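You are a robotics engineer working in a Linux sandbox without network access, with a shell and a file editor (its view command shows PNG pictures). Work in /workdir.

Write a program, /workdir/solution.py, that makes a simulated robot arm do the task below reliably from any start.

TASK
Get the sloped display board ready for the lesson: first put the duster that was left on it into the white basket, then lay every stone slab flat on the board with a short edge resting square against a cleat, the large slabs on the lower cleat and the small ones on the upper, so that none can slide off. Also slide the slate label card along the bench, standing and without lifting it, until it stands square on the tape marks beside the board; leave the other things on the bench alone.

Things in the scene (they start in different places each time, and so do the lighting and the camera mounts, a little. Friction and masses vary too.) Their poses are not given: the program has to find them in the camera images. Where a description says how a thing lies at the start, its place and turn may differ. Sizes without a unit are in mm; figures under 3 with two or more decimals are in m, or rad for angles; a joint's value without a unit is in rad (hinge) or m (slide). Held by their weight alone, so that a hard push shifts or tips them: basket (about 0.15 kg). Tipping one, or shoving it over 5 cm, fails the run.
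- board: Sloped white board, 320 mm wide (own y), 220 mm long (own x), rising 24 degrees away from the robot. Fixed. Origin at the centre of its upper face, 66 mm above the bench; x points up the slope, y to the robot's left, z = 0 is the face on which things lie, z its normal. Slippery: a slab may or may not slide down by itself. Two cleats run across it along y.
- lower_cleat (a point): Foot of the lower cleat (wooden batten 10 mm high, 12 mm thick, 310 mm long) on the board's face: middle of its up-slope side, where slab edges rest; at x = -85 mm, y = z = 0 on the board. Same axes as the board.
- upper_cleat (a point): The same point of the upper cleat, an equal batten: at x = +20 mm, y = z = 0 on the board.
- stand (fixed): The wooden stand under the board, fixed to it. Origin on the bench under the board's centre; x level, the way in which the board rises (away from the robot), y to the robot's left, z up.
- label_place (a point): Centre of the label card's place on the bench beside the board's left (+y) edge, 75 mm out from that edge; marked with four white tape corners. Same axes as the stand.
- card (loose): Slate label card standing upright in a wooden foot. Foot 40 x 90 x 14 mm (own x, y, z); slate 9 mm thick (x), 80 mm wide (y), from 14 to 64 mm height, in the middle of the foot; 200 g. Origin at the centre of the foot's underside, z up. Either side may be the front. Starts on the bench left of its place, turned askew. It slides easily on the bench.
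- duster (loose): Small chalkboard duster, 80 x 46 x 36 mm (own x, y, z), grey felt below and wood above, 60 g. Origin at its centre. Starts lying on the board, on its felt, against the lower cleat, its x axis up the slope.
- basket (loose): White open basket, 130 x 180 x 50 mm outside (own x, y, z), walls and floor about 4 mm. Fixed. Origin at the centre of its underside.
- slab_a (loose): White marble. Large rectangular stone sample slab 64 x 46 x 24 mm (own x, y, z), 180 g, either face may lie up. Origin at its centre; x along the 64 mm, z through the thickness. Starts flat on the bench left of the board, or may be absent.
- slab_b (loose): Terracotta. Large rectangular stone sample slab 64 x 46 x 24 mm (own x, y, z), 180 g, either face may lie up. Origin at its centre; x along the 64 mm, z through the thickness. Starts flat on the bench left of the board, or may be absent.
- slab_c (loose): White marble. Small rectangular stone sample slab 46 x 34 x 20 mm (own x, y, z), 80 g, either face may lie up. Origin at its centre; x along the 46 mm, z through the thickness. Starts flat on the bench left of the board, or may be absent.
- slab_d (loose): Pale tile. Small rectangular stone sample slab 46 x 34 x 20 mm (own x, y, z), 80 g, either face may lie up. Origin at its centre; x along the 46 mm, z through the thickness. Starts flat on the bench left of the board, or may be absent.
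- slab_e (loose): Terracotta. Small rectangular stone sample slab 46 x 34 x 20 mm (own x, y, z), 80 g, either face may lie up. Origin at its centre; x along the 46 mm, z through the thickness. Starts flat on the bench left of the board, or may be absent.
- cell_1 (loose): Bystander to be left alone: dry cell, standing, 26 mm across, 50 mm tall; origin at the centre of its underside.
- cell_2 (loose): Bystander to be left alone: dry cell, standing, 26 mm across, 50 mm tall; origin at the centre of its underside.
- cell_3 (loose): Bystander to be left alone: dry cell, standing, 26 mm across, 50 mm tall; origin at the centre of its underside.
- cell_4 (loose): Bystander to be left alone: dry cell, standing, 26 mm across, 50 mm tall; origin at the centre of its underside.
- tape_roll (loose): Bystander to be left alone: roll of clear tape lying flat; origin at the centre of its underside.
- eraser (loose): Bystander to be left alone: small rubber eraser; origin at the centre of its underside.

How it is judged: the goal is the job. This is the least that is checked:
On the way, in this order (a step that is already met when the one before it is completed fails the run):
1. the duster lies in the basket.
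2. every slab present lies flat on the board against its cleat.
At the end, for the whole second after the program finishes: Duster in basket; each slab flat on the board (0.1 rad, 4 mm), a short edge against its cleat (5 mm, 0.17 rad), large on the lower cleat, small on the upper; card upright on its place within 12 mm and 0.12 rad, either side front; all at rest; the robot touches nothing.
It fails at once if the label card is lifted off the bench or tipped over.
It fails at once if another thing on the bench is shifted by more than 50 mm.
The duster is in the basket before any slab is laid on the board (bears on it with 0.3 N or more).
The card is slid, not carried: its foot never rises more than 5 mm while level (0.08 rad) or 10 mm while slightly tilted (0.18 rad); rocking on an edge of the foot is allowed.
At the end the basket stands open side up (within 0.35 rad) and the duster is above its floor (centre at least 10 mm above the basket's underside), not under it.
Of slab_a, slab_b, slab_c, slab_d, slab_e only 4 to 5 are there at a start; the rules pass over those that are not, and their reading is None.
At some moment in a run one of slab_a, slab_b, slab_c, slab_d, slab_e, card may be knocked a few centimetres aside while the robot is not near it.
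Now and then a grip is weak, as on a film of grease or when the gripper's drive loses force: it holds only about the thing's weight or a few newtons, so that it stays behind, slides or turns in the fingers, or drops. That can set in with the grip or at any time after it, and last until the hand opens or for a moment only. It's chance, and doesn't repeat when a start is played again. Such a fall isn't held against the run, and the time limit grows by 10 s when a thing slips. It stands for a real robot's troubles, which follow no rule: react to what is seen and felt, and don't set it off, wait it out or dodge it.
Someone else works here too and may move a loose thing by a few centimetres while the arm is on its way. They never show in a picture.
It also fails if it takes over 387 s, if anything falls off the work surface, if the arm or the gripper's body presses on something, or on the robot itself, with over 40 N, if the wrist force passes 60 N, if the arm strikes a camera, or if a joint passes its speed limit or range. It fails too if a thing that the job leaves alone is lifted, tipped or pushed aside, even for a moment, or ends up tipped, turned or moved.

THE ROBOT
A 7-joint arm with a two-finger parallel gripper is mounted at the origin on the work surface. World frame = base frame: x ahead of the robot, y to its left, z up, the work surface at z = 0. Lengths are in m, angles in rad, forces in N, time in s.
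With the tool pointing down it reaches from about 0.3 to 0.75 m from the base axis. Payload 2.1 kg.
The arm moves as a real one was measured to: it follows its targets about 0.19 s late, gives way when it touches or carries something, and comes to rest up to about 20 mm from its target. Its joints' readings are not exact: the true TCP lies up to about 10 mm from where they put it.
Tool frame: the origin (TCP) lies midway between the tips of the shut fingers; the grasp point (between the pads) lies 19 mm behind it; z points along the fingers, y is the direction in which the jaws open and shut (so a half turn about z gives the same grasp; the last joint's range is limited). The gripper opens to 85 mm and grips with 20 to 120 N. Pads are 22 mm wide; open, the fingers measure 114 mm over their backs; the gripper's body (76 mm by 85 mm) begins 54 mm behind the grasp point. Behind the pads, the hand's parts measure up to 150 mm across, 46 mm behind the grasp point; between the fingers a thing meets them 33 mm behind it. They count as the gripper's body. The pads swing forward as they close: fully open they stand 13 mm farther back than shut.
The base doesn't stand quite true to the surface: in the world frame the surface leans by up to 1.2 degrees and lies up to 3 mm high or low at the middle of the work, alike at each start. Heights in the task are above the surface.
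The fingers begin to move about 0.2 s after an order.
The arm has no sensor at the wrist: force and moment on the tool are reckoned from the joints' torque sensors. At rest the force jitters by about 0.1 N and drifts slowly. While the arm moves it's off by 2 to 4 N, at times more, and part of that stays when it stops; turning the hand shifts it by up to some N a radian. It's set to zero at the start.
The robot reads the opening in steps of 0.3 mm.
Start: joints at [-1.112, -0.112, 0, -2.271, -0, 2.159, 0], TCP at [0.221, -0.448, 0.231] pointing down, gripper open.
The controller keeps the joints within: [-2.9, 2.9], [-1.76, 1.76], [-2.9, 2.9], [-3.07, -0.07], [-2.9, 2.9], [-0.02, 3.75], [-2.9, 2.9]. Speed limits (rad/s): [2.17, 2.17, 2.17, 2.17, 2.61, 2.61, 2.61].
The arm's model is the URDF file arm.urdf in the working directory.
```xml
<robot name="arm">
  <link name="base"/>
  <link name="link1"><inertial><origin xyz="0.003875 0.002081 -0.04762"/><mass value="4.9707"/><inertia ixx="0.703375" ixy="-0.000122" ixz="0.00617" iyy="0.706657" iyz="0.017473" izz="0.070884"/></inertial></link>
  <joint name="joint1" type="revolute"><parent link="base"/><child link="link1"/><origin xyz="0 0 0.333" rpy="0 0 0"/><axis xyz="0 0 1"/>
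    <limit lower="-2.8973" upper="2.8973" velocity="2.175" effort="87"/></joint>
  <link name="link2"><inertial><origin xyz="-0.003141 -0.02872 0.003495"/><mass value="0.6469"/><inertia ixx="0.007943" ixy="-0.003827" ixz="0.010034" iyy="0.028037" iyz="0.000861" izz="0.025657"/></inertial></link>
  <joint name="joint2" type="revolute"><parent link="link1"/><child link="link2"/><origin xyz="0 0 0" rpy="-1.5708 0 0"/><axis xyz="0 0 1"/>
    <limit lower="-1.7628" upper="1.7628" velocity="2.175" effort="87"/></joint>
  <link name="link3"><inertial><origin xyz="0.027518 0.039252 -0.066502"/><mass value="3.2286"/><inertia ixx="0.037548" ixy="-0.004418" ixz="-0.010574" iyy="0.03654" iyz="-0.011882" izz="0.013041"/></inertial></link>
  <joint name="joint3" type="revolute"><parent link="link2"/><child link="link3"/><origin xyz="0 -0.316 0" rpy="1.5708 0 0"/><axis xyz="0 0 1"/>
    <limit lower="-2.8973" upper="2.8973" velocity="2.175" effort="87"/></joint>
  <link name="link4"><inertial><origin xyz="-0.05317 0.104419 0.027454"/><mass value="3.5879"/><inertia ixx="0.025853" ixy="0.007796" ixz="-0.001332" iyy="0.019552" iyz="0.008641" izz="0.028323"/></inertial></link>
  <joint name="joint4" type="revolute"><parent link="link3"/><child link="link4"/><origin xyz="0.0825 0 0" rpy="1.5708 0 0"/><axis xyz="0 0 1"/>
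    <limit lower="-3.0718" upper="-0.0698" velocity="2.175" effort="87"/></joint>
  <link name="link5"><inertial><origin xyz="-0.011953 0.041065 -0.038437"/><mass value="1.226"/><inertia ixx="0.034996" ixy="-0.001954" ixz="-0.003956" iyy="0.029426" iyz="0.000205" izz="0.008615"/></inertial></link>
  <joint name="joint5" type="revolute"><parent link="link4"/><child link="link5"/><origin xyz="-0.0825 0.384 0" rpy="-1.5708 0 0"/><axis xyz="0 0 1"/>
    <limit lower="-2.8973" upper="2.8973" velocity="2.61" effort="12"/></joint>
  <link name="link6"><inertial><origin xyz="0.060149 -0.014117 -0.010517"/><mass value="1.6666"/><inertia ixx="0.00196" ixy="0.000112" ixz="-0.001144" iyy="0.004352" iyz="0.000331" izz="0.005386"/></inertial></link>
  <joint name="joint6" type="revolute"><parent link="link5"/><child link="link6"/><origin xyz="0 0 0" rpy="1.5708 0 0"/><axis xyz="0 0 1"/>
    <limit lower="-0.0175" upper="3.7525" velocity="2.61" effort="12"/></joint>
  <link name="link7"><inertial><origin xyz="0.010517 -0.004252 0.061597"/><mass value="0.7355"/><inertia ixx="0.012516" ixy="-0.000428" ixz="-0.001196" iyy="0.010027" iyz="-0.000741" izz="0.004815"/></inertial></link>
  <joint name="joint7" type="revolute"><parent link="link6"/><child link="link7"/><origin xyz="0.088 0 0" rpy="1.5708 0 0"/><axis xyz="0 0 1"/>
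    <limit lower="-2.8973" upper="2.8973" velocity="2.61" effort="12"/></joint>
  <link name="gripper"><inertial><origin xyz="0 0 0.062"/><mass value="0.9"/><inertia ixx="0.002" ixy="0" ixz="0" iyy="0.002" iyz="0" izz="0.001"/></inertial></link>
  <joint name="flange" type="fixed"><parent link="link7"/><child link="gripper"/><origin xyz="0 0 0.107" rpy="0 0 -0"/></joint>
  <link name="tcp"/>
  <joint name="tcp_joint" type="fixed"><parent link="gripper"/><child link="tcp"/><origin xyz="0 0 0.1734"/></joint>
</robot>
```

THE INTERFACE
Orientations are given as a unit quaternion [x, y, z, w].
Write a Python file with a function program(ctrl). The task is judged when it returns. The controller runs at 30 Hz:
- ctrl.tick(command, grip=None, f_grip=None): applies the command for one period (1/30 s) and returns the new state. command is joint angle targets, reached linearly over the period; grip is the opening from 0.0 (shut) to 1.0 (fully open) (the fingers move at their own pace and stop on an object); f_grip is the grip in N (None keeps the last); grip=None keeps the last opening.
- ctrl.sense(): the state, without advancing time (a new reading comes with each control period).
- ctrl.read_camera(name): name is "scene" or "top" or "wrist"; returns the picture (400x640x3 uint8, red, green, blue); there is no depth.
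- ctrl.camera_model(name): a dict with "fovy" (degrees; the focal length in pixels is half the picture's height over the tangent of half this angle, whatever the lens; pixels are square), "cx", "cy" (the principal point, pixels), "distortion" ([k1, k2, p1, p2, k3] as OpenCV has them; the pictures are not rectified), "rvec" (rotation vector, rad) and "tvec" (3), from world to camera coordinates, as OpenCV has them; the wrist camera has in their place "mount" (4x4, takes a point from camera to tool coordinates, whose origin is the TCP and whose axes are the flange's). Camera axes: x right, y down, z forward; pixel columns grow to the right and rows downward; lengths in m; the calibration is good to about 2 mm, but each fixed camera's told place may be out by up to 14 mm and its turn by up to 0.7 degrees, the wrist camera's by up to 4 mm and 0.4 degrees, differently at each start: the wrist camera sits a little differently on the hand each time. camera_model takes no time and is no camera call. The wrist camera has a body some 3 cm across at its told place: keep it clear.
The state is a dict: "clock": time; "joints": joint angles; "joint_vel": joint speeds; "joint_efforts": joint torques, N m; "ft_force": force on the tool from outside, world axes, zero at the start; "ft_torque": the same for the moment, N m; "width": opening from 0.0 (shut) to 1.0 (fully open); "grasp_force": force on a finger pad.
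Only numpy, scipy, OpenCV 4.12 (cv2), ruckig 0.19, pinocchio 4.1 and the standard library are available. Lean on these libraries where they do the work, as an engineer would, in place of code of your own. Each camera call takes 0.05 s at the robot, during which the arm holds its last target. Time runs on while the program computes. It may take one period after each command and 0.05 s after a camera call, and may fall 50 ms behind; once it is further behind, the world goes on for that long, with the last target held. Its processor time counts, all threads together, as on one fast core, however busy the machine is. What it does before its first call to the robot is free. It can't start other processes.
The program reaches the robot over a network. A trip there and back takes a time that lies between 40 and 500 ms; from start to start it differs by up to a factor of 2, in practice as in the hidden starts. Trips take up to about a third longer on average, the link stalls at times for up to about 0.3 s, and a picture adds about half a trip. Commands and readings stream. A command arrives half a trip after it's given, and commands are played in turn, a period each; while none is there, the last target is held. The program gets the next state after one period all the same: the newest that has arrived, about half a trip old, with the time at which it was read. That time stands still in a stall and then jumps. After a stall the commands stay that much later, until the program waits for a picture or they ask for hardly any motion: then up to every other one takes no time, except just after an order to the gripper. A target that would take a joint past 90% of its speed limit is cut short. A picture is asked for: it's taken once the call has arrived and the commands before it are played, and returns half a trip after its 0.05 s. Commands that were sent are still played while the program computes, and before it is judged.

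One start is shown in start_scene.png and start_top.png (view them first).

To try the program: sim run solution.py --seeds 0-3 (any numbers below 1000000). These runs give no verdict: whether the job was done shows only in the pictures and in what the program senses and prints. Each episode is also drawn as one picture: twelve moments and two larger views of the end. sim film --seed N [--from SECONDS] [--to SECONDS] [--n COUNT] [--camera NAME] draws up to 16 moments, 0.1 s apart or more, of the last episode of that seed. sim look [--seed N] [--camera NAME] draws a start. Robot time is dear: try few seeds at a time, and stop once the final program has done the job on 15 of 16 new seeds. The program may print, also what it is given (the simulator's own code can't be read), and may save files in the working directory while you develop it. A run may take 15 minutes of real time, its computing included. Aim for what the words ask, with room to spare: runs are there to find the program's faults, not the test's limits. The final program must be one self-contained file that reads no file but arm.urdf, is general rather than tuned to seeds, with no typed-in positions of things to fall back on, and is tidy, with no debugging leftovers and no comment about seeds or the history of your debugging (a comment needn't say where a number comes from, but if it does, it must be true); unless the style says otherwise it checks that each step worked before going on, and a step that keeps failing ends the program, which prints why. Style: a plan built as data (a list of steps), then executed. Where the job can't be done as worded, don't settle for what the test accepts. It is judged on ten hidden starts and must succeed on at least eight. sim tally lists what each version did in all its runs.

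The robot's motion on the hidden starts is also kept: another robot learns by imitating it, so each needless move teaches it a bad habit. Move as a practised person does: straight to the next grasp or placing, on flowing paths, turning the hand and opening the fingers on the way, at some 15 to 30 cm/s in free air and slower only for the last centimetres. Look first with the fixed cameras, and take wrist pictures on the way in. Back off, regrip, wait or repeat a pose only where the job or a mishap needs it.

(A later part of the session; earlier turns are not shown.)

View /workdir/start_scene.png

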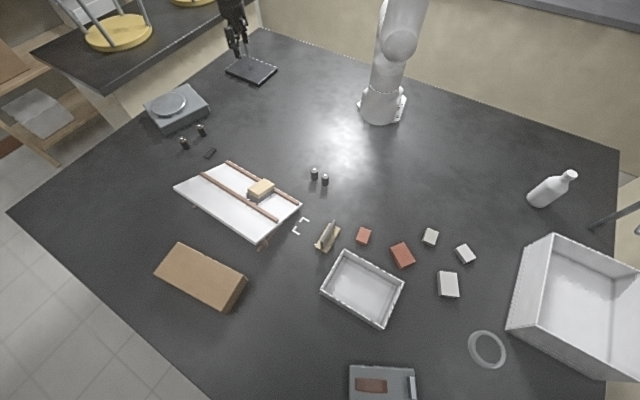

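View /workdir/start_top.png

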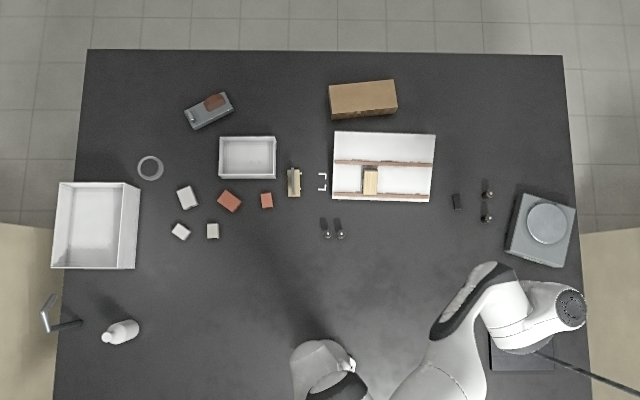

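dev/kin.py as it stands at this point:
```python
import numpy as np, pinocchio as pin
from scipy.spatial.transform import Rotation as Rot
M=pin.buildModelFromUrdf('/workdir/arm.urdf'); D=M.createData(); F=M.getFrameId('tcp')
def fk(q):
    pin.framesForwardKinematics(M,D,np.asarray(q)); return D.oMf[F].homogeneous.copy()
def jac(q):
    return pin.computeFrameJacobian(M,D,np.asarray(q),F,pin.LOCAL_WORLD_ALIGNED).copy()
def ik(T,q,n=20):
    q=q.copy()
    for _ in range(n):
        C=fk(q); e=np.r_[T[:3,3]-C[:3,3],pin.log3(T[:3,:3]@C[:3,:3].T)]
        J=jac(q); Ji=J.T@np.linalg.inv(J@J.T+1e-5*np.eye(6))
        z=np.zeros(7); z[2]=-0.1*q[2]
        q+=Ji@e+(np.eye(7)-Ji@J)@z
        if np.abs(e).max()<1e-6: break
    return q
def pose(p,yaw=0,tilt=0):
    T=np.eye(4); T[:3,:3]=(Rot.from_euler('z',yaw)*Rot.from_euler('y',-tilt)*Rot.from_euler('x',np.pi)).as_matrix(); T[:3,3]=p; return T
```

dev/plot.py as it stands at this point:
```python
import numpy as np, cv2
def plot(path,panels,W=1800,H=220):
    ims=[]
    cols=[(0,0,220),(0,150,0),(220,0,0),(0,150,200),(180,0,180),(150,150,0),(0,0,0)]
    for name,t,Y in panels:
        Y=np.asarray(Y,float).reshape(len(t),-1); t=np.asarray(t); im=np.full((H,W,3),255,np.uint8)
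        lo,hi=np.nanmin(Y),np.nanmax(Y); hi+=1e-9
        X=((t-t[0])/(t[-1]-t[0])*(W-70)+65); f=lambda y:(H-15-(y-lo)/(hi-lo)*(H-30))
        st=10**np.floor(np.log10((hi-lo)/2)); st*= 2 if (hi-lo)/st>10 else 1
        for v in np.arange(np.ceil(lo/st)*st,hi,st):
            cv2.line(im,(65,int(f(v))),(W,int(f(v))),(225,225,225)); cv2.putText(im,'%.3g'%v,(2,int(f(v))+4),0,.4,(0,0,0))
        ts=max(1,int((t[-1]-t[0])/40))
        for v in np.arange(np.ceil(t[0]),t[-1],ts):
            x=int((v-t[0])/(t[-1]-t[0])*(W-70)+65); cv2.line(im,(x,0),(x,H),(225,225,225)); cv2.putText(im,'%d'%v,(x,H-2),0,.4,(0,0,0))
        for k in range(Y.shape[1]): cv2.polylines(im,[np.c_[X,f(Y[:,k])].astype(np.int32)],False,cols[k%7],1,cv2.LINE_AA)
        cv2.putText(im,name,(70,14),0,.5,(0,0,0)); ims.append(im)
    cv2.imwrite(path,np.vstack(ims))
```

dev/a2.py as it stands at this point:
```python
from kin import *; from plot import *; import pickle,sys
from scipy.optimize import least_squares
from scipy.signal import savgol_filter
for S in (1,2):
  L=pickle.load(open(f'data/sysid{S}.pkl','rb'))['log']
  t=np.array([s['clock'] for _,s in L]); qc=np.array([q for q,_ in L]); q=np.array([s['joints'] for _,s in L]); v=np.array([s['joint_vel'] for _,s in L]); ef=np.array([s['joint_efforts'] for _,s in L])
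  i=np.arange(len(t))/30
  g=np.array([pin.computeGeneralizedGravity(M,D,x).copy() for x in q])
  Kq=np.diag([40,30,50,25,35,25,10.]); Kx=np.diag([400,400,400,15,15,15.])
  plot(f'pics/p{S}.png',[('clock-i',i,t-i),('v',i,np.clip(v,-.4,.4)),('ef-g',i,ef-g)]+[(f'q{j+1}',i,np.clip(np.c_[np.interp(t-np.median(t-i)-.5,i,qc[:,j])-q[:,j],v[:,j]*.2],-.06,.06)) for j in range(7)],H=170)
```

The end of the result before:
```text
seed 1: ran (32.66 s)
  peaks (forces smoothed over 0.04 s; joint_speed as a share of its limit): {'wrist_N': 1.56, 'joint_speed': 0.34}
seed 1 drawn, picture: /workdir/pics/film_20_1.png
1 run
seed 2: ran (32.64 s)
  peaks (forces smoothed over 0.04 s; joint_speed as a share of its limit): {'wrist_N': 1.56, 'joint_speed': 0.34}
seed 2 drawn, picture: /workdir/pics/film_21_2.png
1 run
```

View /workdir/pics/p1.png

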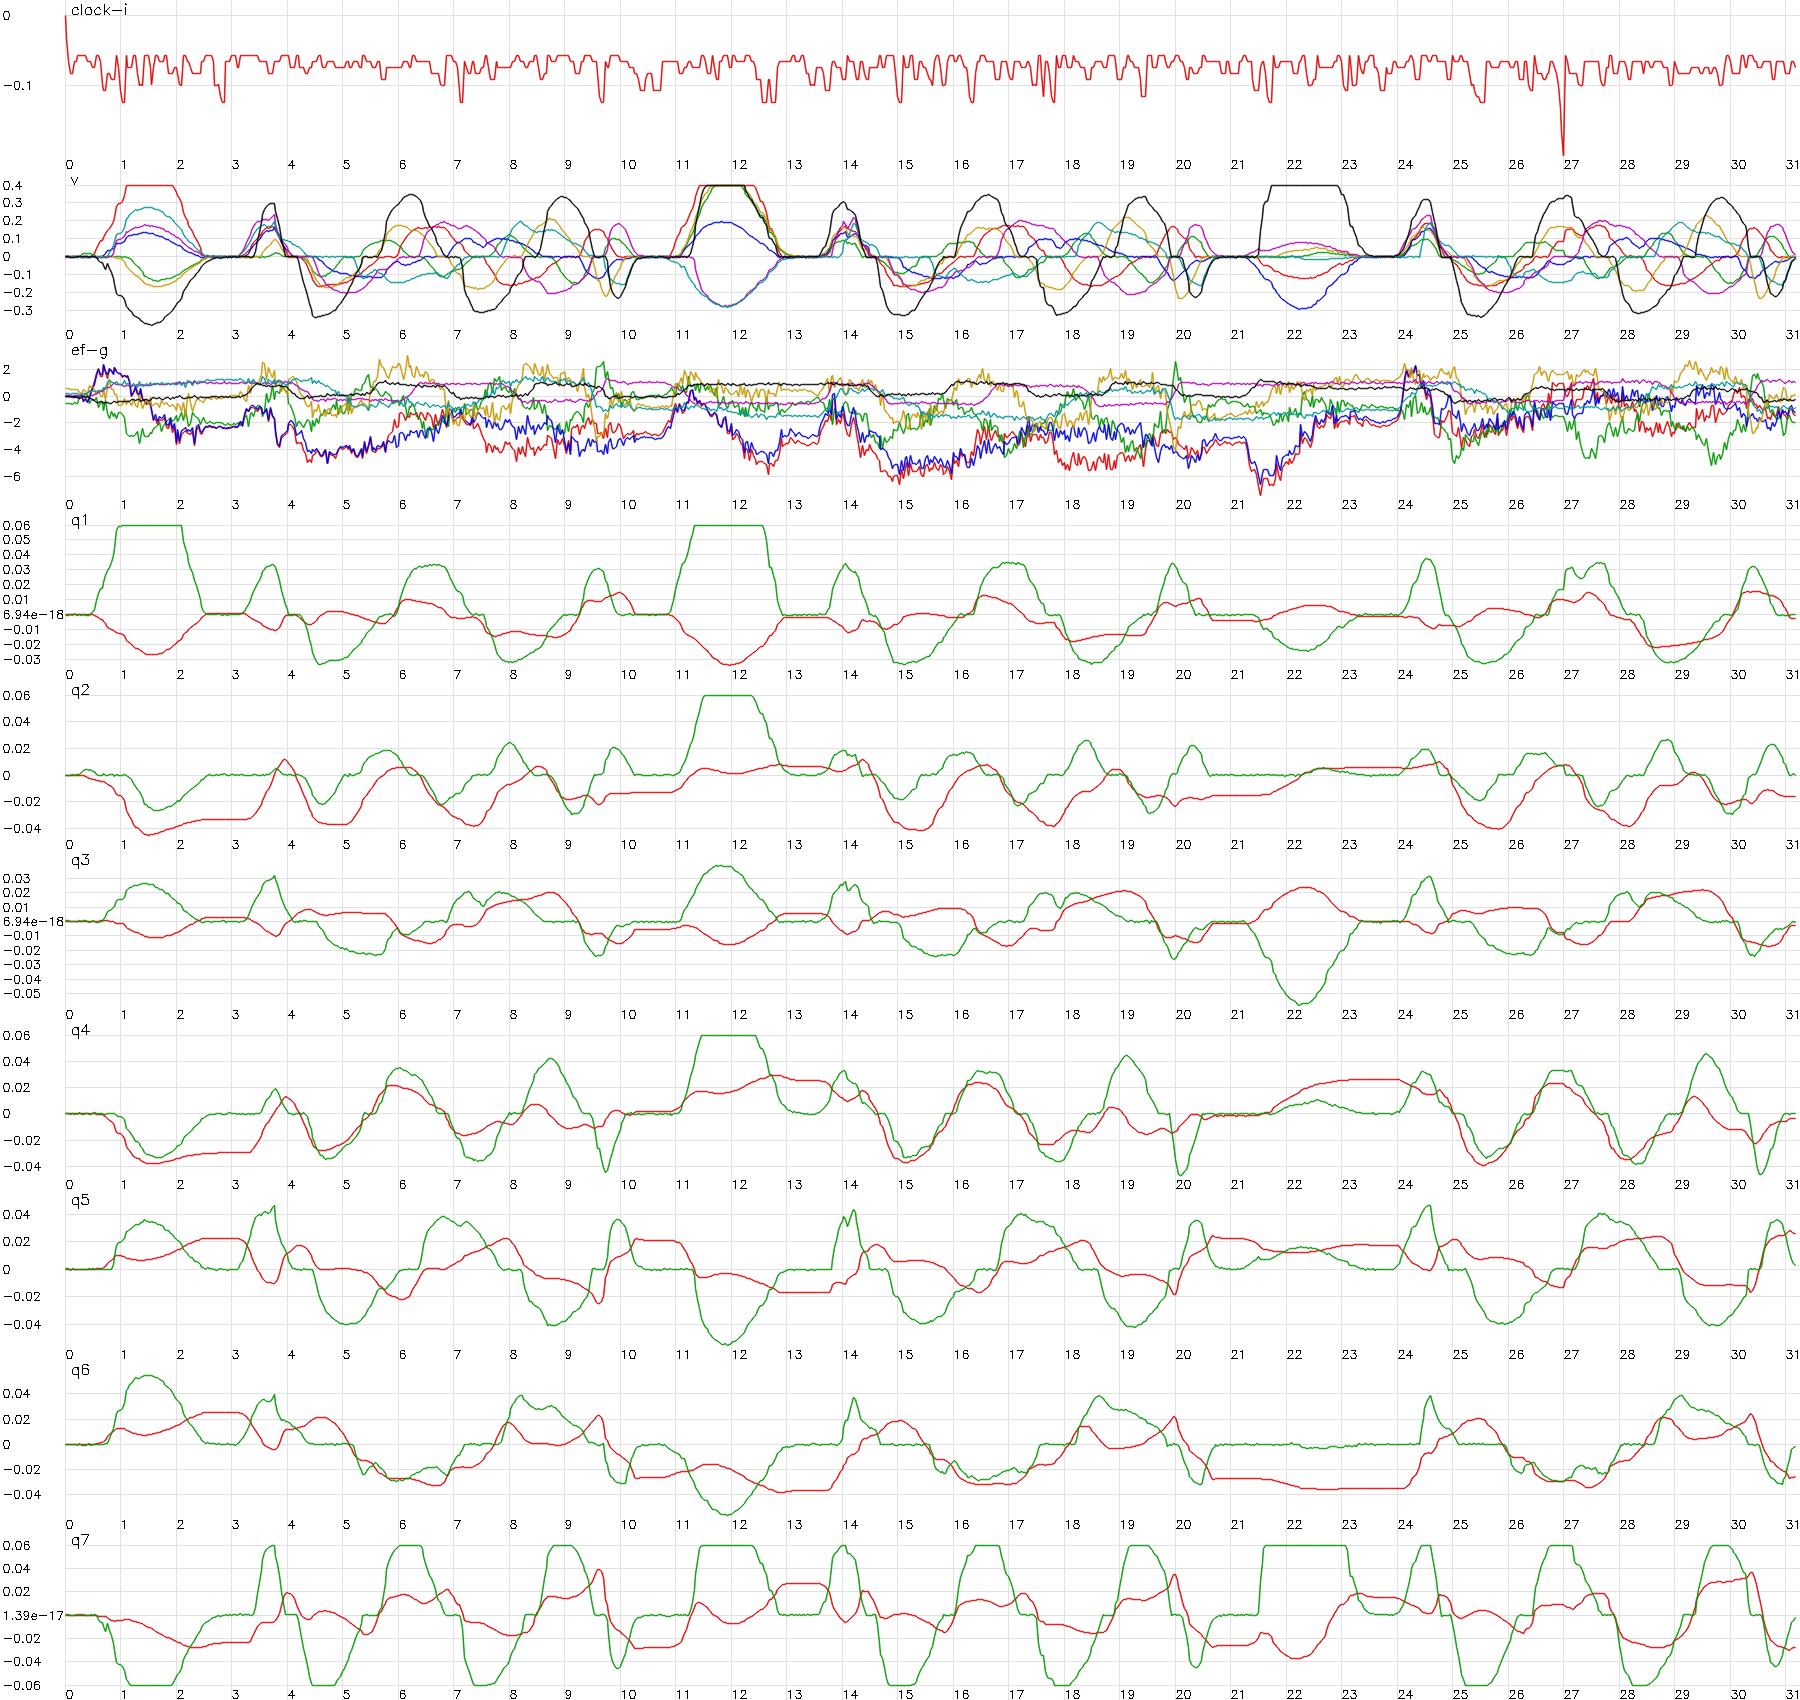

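```bash
cd /workdir; cat > dev/a3.py <<'E'
from kin import *; from plot import *; import pickle,sys
from scipy.optimize import least_squares
from scipy.signal import savgol_filter
np.set_printoptions(precision=3,suppress=True,linewidth=150)
def load(S):
  L=pickle.load(open(f'data/sysid{S}.pkl','rb'))['log']
  t=np.array([s['clock'] for _,s in L]); qc=np.array([q for q,_ in L]); q=np.array([s['joints'] for _,s in L]); v=np.array([s['joint_vel'] for _,s in L])
  i=np.arange(len(t))/30; _,u=np.unique(t,return_index=True); t,q,v=t[u],q[u],v[u]
  tt=np.arange(0,t[-1],1/60); vv=np.array([np.interp(tt,t,v[:,j]) for j in range(7)]).T
  aa=savgol_filter(vv,11,2,deriv=1,delta=1/60,axis=0); a=np.array([np.interp(t,tt,aa[:,j]) for j in range(7)]).T
  J=np.array([jac(x) for x in q]); Ma=np.array([pin.rnea(M,D,x,y,z)-pin.computeGeneralizedGravity(M,D,x) for x,y,z in zip(q,v,a)])
  g=np.array([pin.computeGeneralizedGravity(M,D,x).copy() for x in q])
  return dict(t=t,i=i,qc=qc,q=q,v=v,a=a,J=J,Ma=Ma,g=g)
R=[load(1),load(2)]
NK=16
def res(p,d,full=False):
  Kq,Kx,Dq,Dx,f,b,arm=p[:7],p[7:9],p[9:16],p[16:18],p[18:25],p[25:32],p[32]; dl=np.interp(d['t'],np.linspace(0,32,NK),p[33:33+NK])
  e=np.array([np.interp(d['t']-dl,d['i'],d['qc'][:,j]) for j in range(7)]).T-d['q']; J=d['J']
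  w=np.repeat(Kx,3)*np.einsum('nij,nj->ni',J,e)-np.repeat(Dx,3)*np.einsum('nij,nj->ni',J,d['v'])
  tau=Kq*e-Dq*d['v']+np.einsum('nij,ni->nj',J,w)-d['Ma']-arm*d['a']
  if full: return tau
  r=(tau-f*np.sign(d['v'])-b)*(np.abs(d['v'])>.02)
  return np.r_[r.ravel(),np.diff(p[33:])*30]
p0=np.r_[40,30,50,25,35,25,10,400,15,4,6,5,5,3,2,1,37,2,np.ones(7)*.7,np.zeros(7),.1,np.ones(NK)*.2]
for k,d in enumerate(R):
  for fixed in ([0,1,2,3,4,5,6],[0,1,2,3,4,5,6,9,10,11,12,13,14,15],[0]):
    fr=np.setdiff1d(np.arange(len(p0)),fixed)
    def ff(x):
        p=p0.copy(); p[fr]=x; return res(p,d)
    o=least_squares(ff,p0[fr],loss='soft_l1',f_scale=.1,x_scale='jac'); p=p0.copy(); p[fr]=o.x
    print(k,'rms',np.std(o.fun),'\nK',p[:9],'\nD',p[9:18],'\nf',p[18:25],'\nb',p[25:32],p[32],'\n',p[33:])
    if len(fixed)==14:
        tau=res(p,d,True); plot(f'pics/p{k}.png',[(f'q{j+1}',d['t'],np.c_[tau[:,j],np.clip(d['v'][:,j]*20,-1,1)*p[18+j]+p[25+j]]) for j in range(7)],H=170)
E
python3 dev/a3.py
```

View /workdir/pics/p0.png

```text
0 rms 0.18772374490642696 
K [ 40.     30.     50.     25.     35.     25.     10.    155.578   3.088] 
D [ 7.708  7.592  7.404  6.214  5.391  2.997  1.739 19.199  0.583] 
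f [0.61  0.628 0.797 0.693 0.633 0.84  0.226] 
b [-0.119 -0.914  0.098  0.205  0.121 -0.065  0.024] 0.14688948852386294 
 [0.203 0.215 0.211 0.214 0.227 0.196 0.196 0.224 0.212 0.218 0.173 0.203 0.199 0.275 0.262 0.262]
0 rms 0.21911200286447224 
K [ 40.     30.     50.     25.     35.     25.     10.    176.984   4.368] 
D [ 4.     6.     5.     5.     3.     2.     1.    18.685  0.784] 
f [0.933 0.749 0.815 0.763 0.833 0.878 0.337] 
b [-0.065 -0.984  0.043  0.222  0.095 -0.056  0.045] 0.046752777693759705 
 [0.229 0.254 0.237 0.244 0.255 0.224 0.245 0.252 0.24  0.246 0.199 0.233 0.226 0.303 0.289 0.291]
0 rms 0.1639921514406869 
K [ 40.     19.783  27.456   7.706   4.188  17.988   1.999 127.594  -0.641] 
D [ 8.123  5.518  4.892  2.671  1.037  2.532  0.402 20.148 -0.126] 
f [0.501 0.392 0.493 0.321 0.057 0.565 0.028] 
b [-0.093 -0.645  0.054  0.226  0.017 -0.049 -0.001] 0.03754758940425181 
 [0.185 0.184 0.185 0.198 0.204 0.182 0.157 0.198 0.187 0.195 0.137 0.173 0.176 0.242 0.24  0.239]
1 rms 0.22598112999136347 
K [ 40.     30.     50.     25.     35.     25.     10.    131.963   1.307] 
D [ 8.059  7.744  7.662  6.72   5.728  3.437  1.883 17.231  0.311] 
f [0.633 0.631 0.831 0.649 0.63  0.796 0.199] 
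b [-0.137 -0.821  0.044  0.141  0.095 -0.09   0.014] 0.17471378503928736 
 [0.268 0.287 0.196 0.307 0.315 0.232 0.219 0.215 0.259 0.328 0.177 0.208 0.275 0.313 0.293 0.29 ]
1 rms 0.25432383130061975 
K [ 40.     30.     50.     25.     35.     25.     10.    154.184   2.569] 
D [ 4.     6.     5.     5.     3.     2.     1.    16.916  0.576] 
f [0.961 0.756 0.849 0.788 0.835 0.87  0.326] 
b [-0.099 -0.898 -0.012  0.16   0.054 -0.081  0.043] 0.058774305839899954 
 [0.294 0.339 0.232 0.344 0.35  0.272 0.272 0.247 0.295 0.361 0.206 0.249 0.307 0.348 0.325 0.316]
1 rms 0.20208386997571975 
K [ 40.     19.053  25.145   6.554   0.738  14.337   1.773 105.969  -0.95 ] 
D [ 8.602  5.518  4.516  2.521  0.525  2.132  0.385 17.935 -0.202] 
f [ 0.494  0.378  0.489  0.247 -0.011  0.464  0.02 ] 
b [-0.1   -0.566  0.013  0.178  0.002 -0.041 -0.003] 0.034400290954041964 
 [0.256 0.25  0.172 0.289 0.295 0.219 0.175 0.192 0.218 0.306 0.142 0.171 0.247 0.281 0.272 0.269]
```

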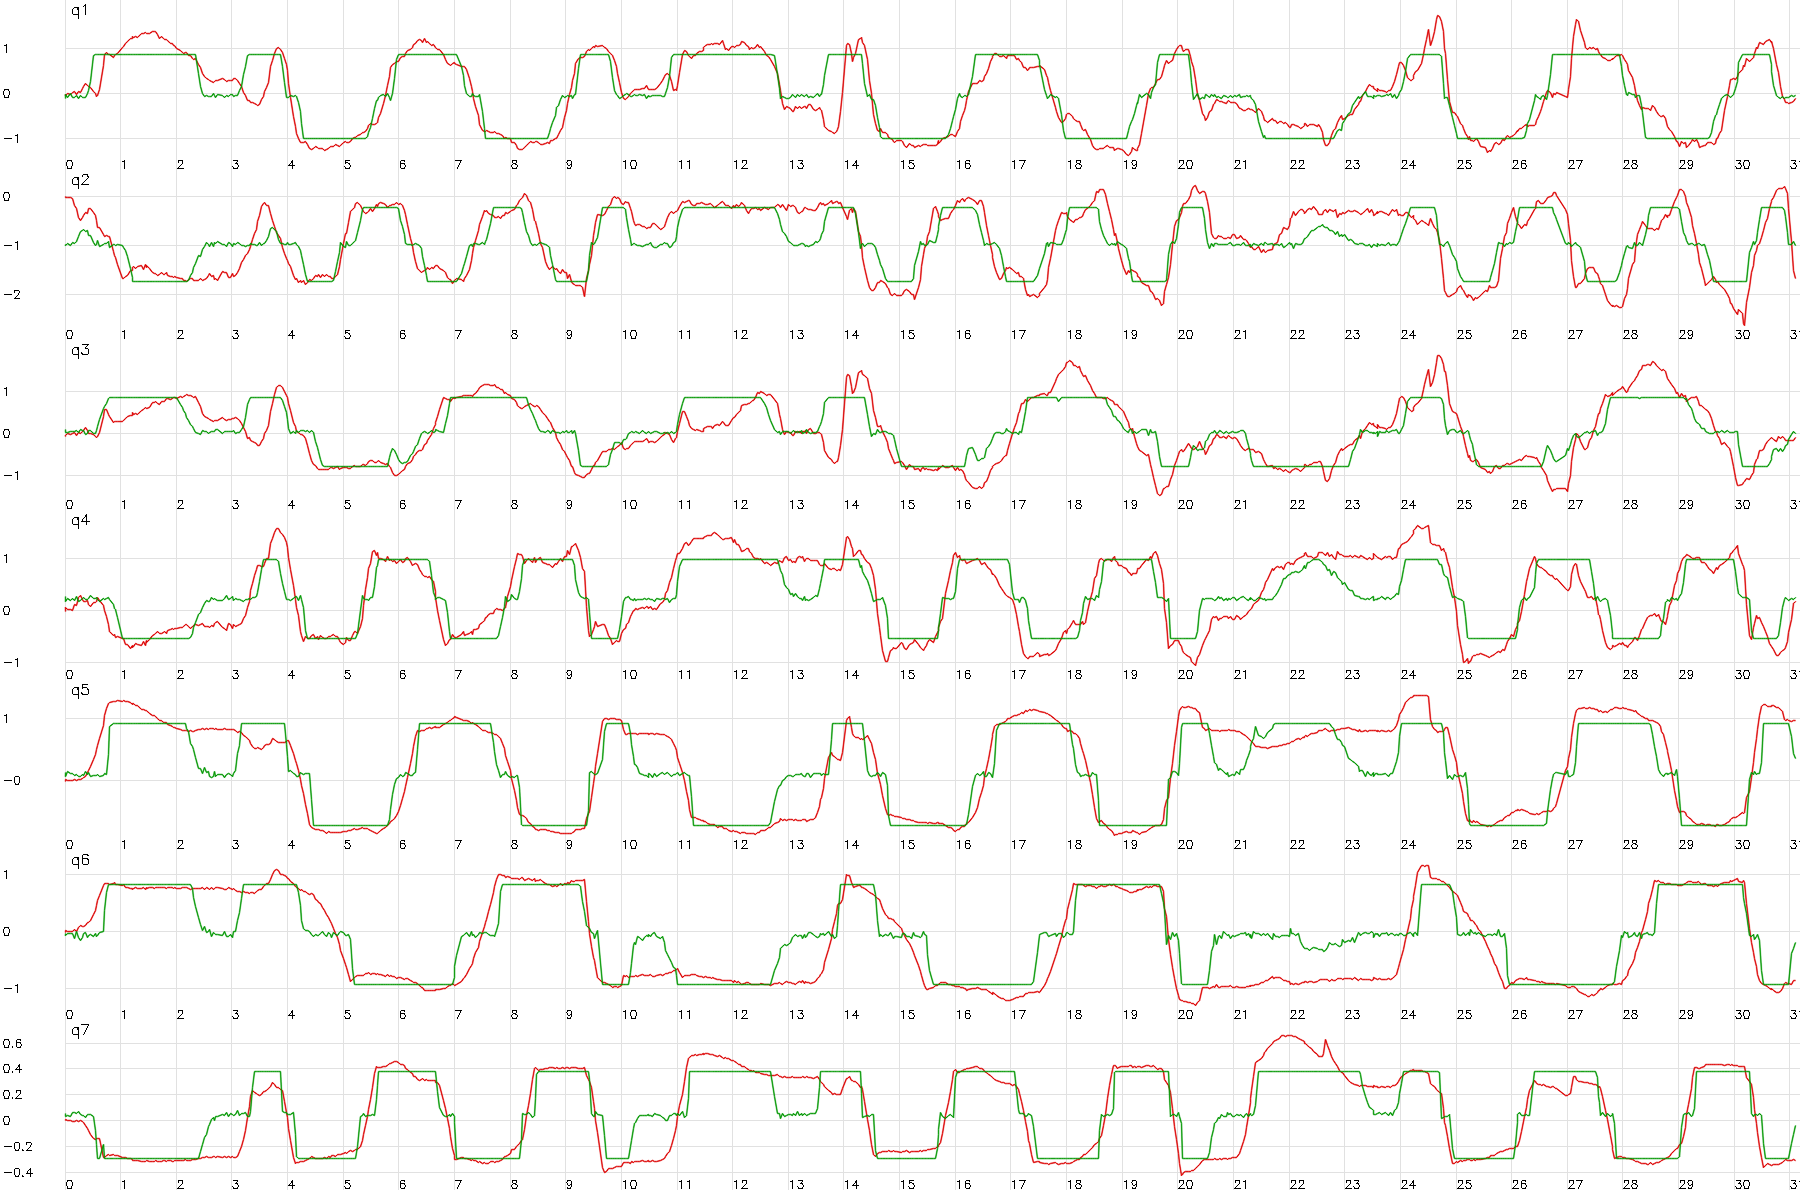

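```bash
cd /workdir; cat > dev/a4.py <<'E'
exec(open('dev/a3.py').read().split('NK=16')[0])
NK=32
for k,d in enumerate(R):
  L=pickle.load(open(f'data/sysid{k+1}.pkl','rb'))['log']
  t=np.array([s['clock'] for _,s in L]); _,u=np.unique(t,return_index=True)
  ef=np.array([s['joint_efforts'] for _,s in L])[u]; ft=np.array([np.r_[s['ft_force'],s['ft_torque']] for _,s in L])[u]
  J=d['J']; ext=np.einsum('nij,ni->nj',J,ft)
  for sg in (1,-1): print(sg,np.std(np.diff(ef-d['g']+sg*ext,axis=0),axis=0))
  y=ef-d['g']+ext
  def model(p):
    Kq,Kx,Dq,Dx,b=p[:7],p[7:9],p[9:16],p[16:18],p[18:25]; dl=np.interp(d['t'],np.linspace(0,32,NK),p[25:])
    e=np.array([np.interp(d['t']-dl,d['i'],d['qc'][:,j]) for j in range(7)]).T-d['q']
    w=np.repeat(Kx,3)*np.einsum('nij,nj->ni',J,e)-np.repeat(Dx,3)*np.einsum('nij,nj->ni',J,d['v'])
    return Kq*e-Dq*d['v']+np.einsum('nij,ni->nj',J,w)+b
  p0=np.r_[40,30,50,25,35,25,10,400,15,4,6,5,5,3,2,1,37,2,np.zeros(7),np.ones(NK)*.2]
  o=least_squares(lambda p:np.r_[(model(p)-y).ravel(),np.diff(p[25:])*10],p0,loss='soft_l1',f_scale=.1,x_scale='jac'); p=o.x
  print(np.std(o.fun),'\nK',p[:9],'\nD',p[9:18],'\nb',p[18:25],'\n',p[25:])
  A=y-d['Ma']
  for j in range(7):
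    m=np.abs(d['v'][:,j])>.02; print(j,np.linalg.lstsq(np.c_[np.sign(d['v'][m,j]),d['v'][m,j],d['a'][m,j],np.ones(m.sum())],A[m,j])[0])
  tau=model(p); plot(f'pics/p{k}.png',[(f'q{j+1}',d['t'],np.c_[tau[:,j],y[:,j],np.clip(d['v'][:,j]*20,-1,1)]) for j in range(7)],H=170)
E
python3 dev/a4.py
```

View /workdir/pics/p0.png

```text
1 [0.162 0.216 0.141 0.211 0.136 0.165 0.068]
-1 [1.019 1.006 1.008 1.035 0.188 0.438 0.143]
0.4480466017854646 
K [ 50.496  38.065  48.838  31.862  32.694  14.367  14.91  178.438   1.497] 
D [ 6.359  6.219  6.156  5.956  2.957  0.069  1.413 15.21   0.287] 
b [-0.271 -0.693 -0.11   0.662  0.323  0.164 -0.047] 
 [0.185 0.26  0.258 0.191 0.289 0.249 0.3   0.228 0.33  0.265 0.147 0.252 0.254 0.199 0.276 0.281 0.241 0.281 0.246 0.252 0.28  0.229 0.229 0.285
 0.254 0.254 0.258 0.357 0.297 0.307 0.305 0.305]
0 [ 0.761 -0.461 -0.312 -0.357]
1 [ 1.16  -0.375  0.175 -1.728]
2 [ 0.839 -2.183 -0.703 -0.033]
3 [ 0.887 -0.094 -0.354  0.806]
4 [ 0.74  -0.525  0.091  0.45 ]
5 [ 0.752 -0.089  0.357  0.092]
6 [ 0.465 -0.072  0.028 -0.006]
1 [0.169 0.231 0.152 0.221 0.135 0.17  0.071]
-1 [0.914 0.921 0.891 0.912 0.196 0.31  0.141]
0.3319938790223354 
K [ 44.837  43.154  50.737  27.339  33.056  23.567  13.764 147.802   2.834] 
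D [ 6.015  7.258  6.26   5.156  3.432  1.881  1.321 12.41   0.481] 
b [-0.325 -0.443 -0.193  0.371 -0.022 -0.023 -0.057] 
 [0.22  0.333 0.341 0.268 0.278 0.285 0.39  0.327 0.398 0.384 0.233 0.284 0.295 0.264 0.267 0.296 0.255 0.38  0.362 0.36  0.343 0.227 0.277 0.275
 0.295 0.345 0.335 0.391 0.349 0.343 0.364 0.364]
0 [ 0.719 -0.373 -0.345 -0.418]
1 [ 1.204 -0.195  0.051 -1.553]
2 [ 0.897 -2.257 -0.685 -0.135]
3 [ 0.876 -0.313 -0.282  0.495]
4 [ 0.747 -0.519  0.033  0.097]
5 [ 0.735  0.507  0.273 -0.15 ]
6 [ 0.463 -0.051  0.029 -0.008]
```

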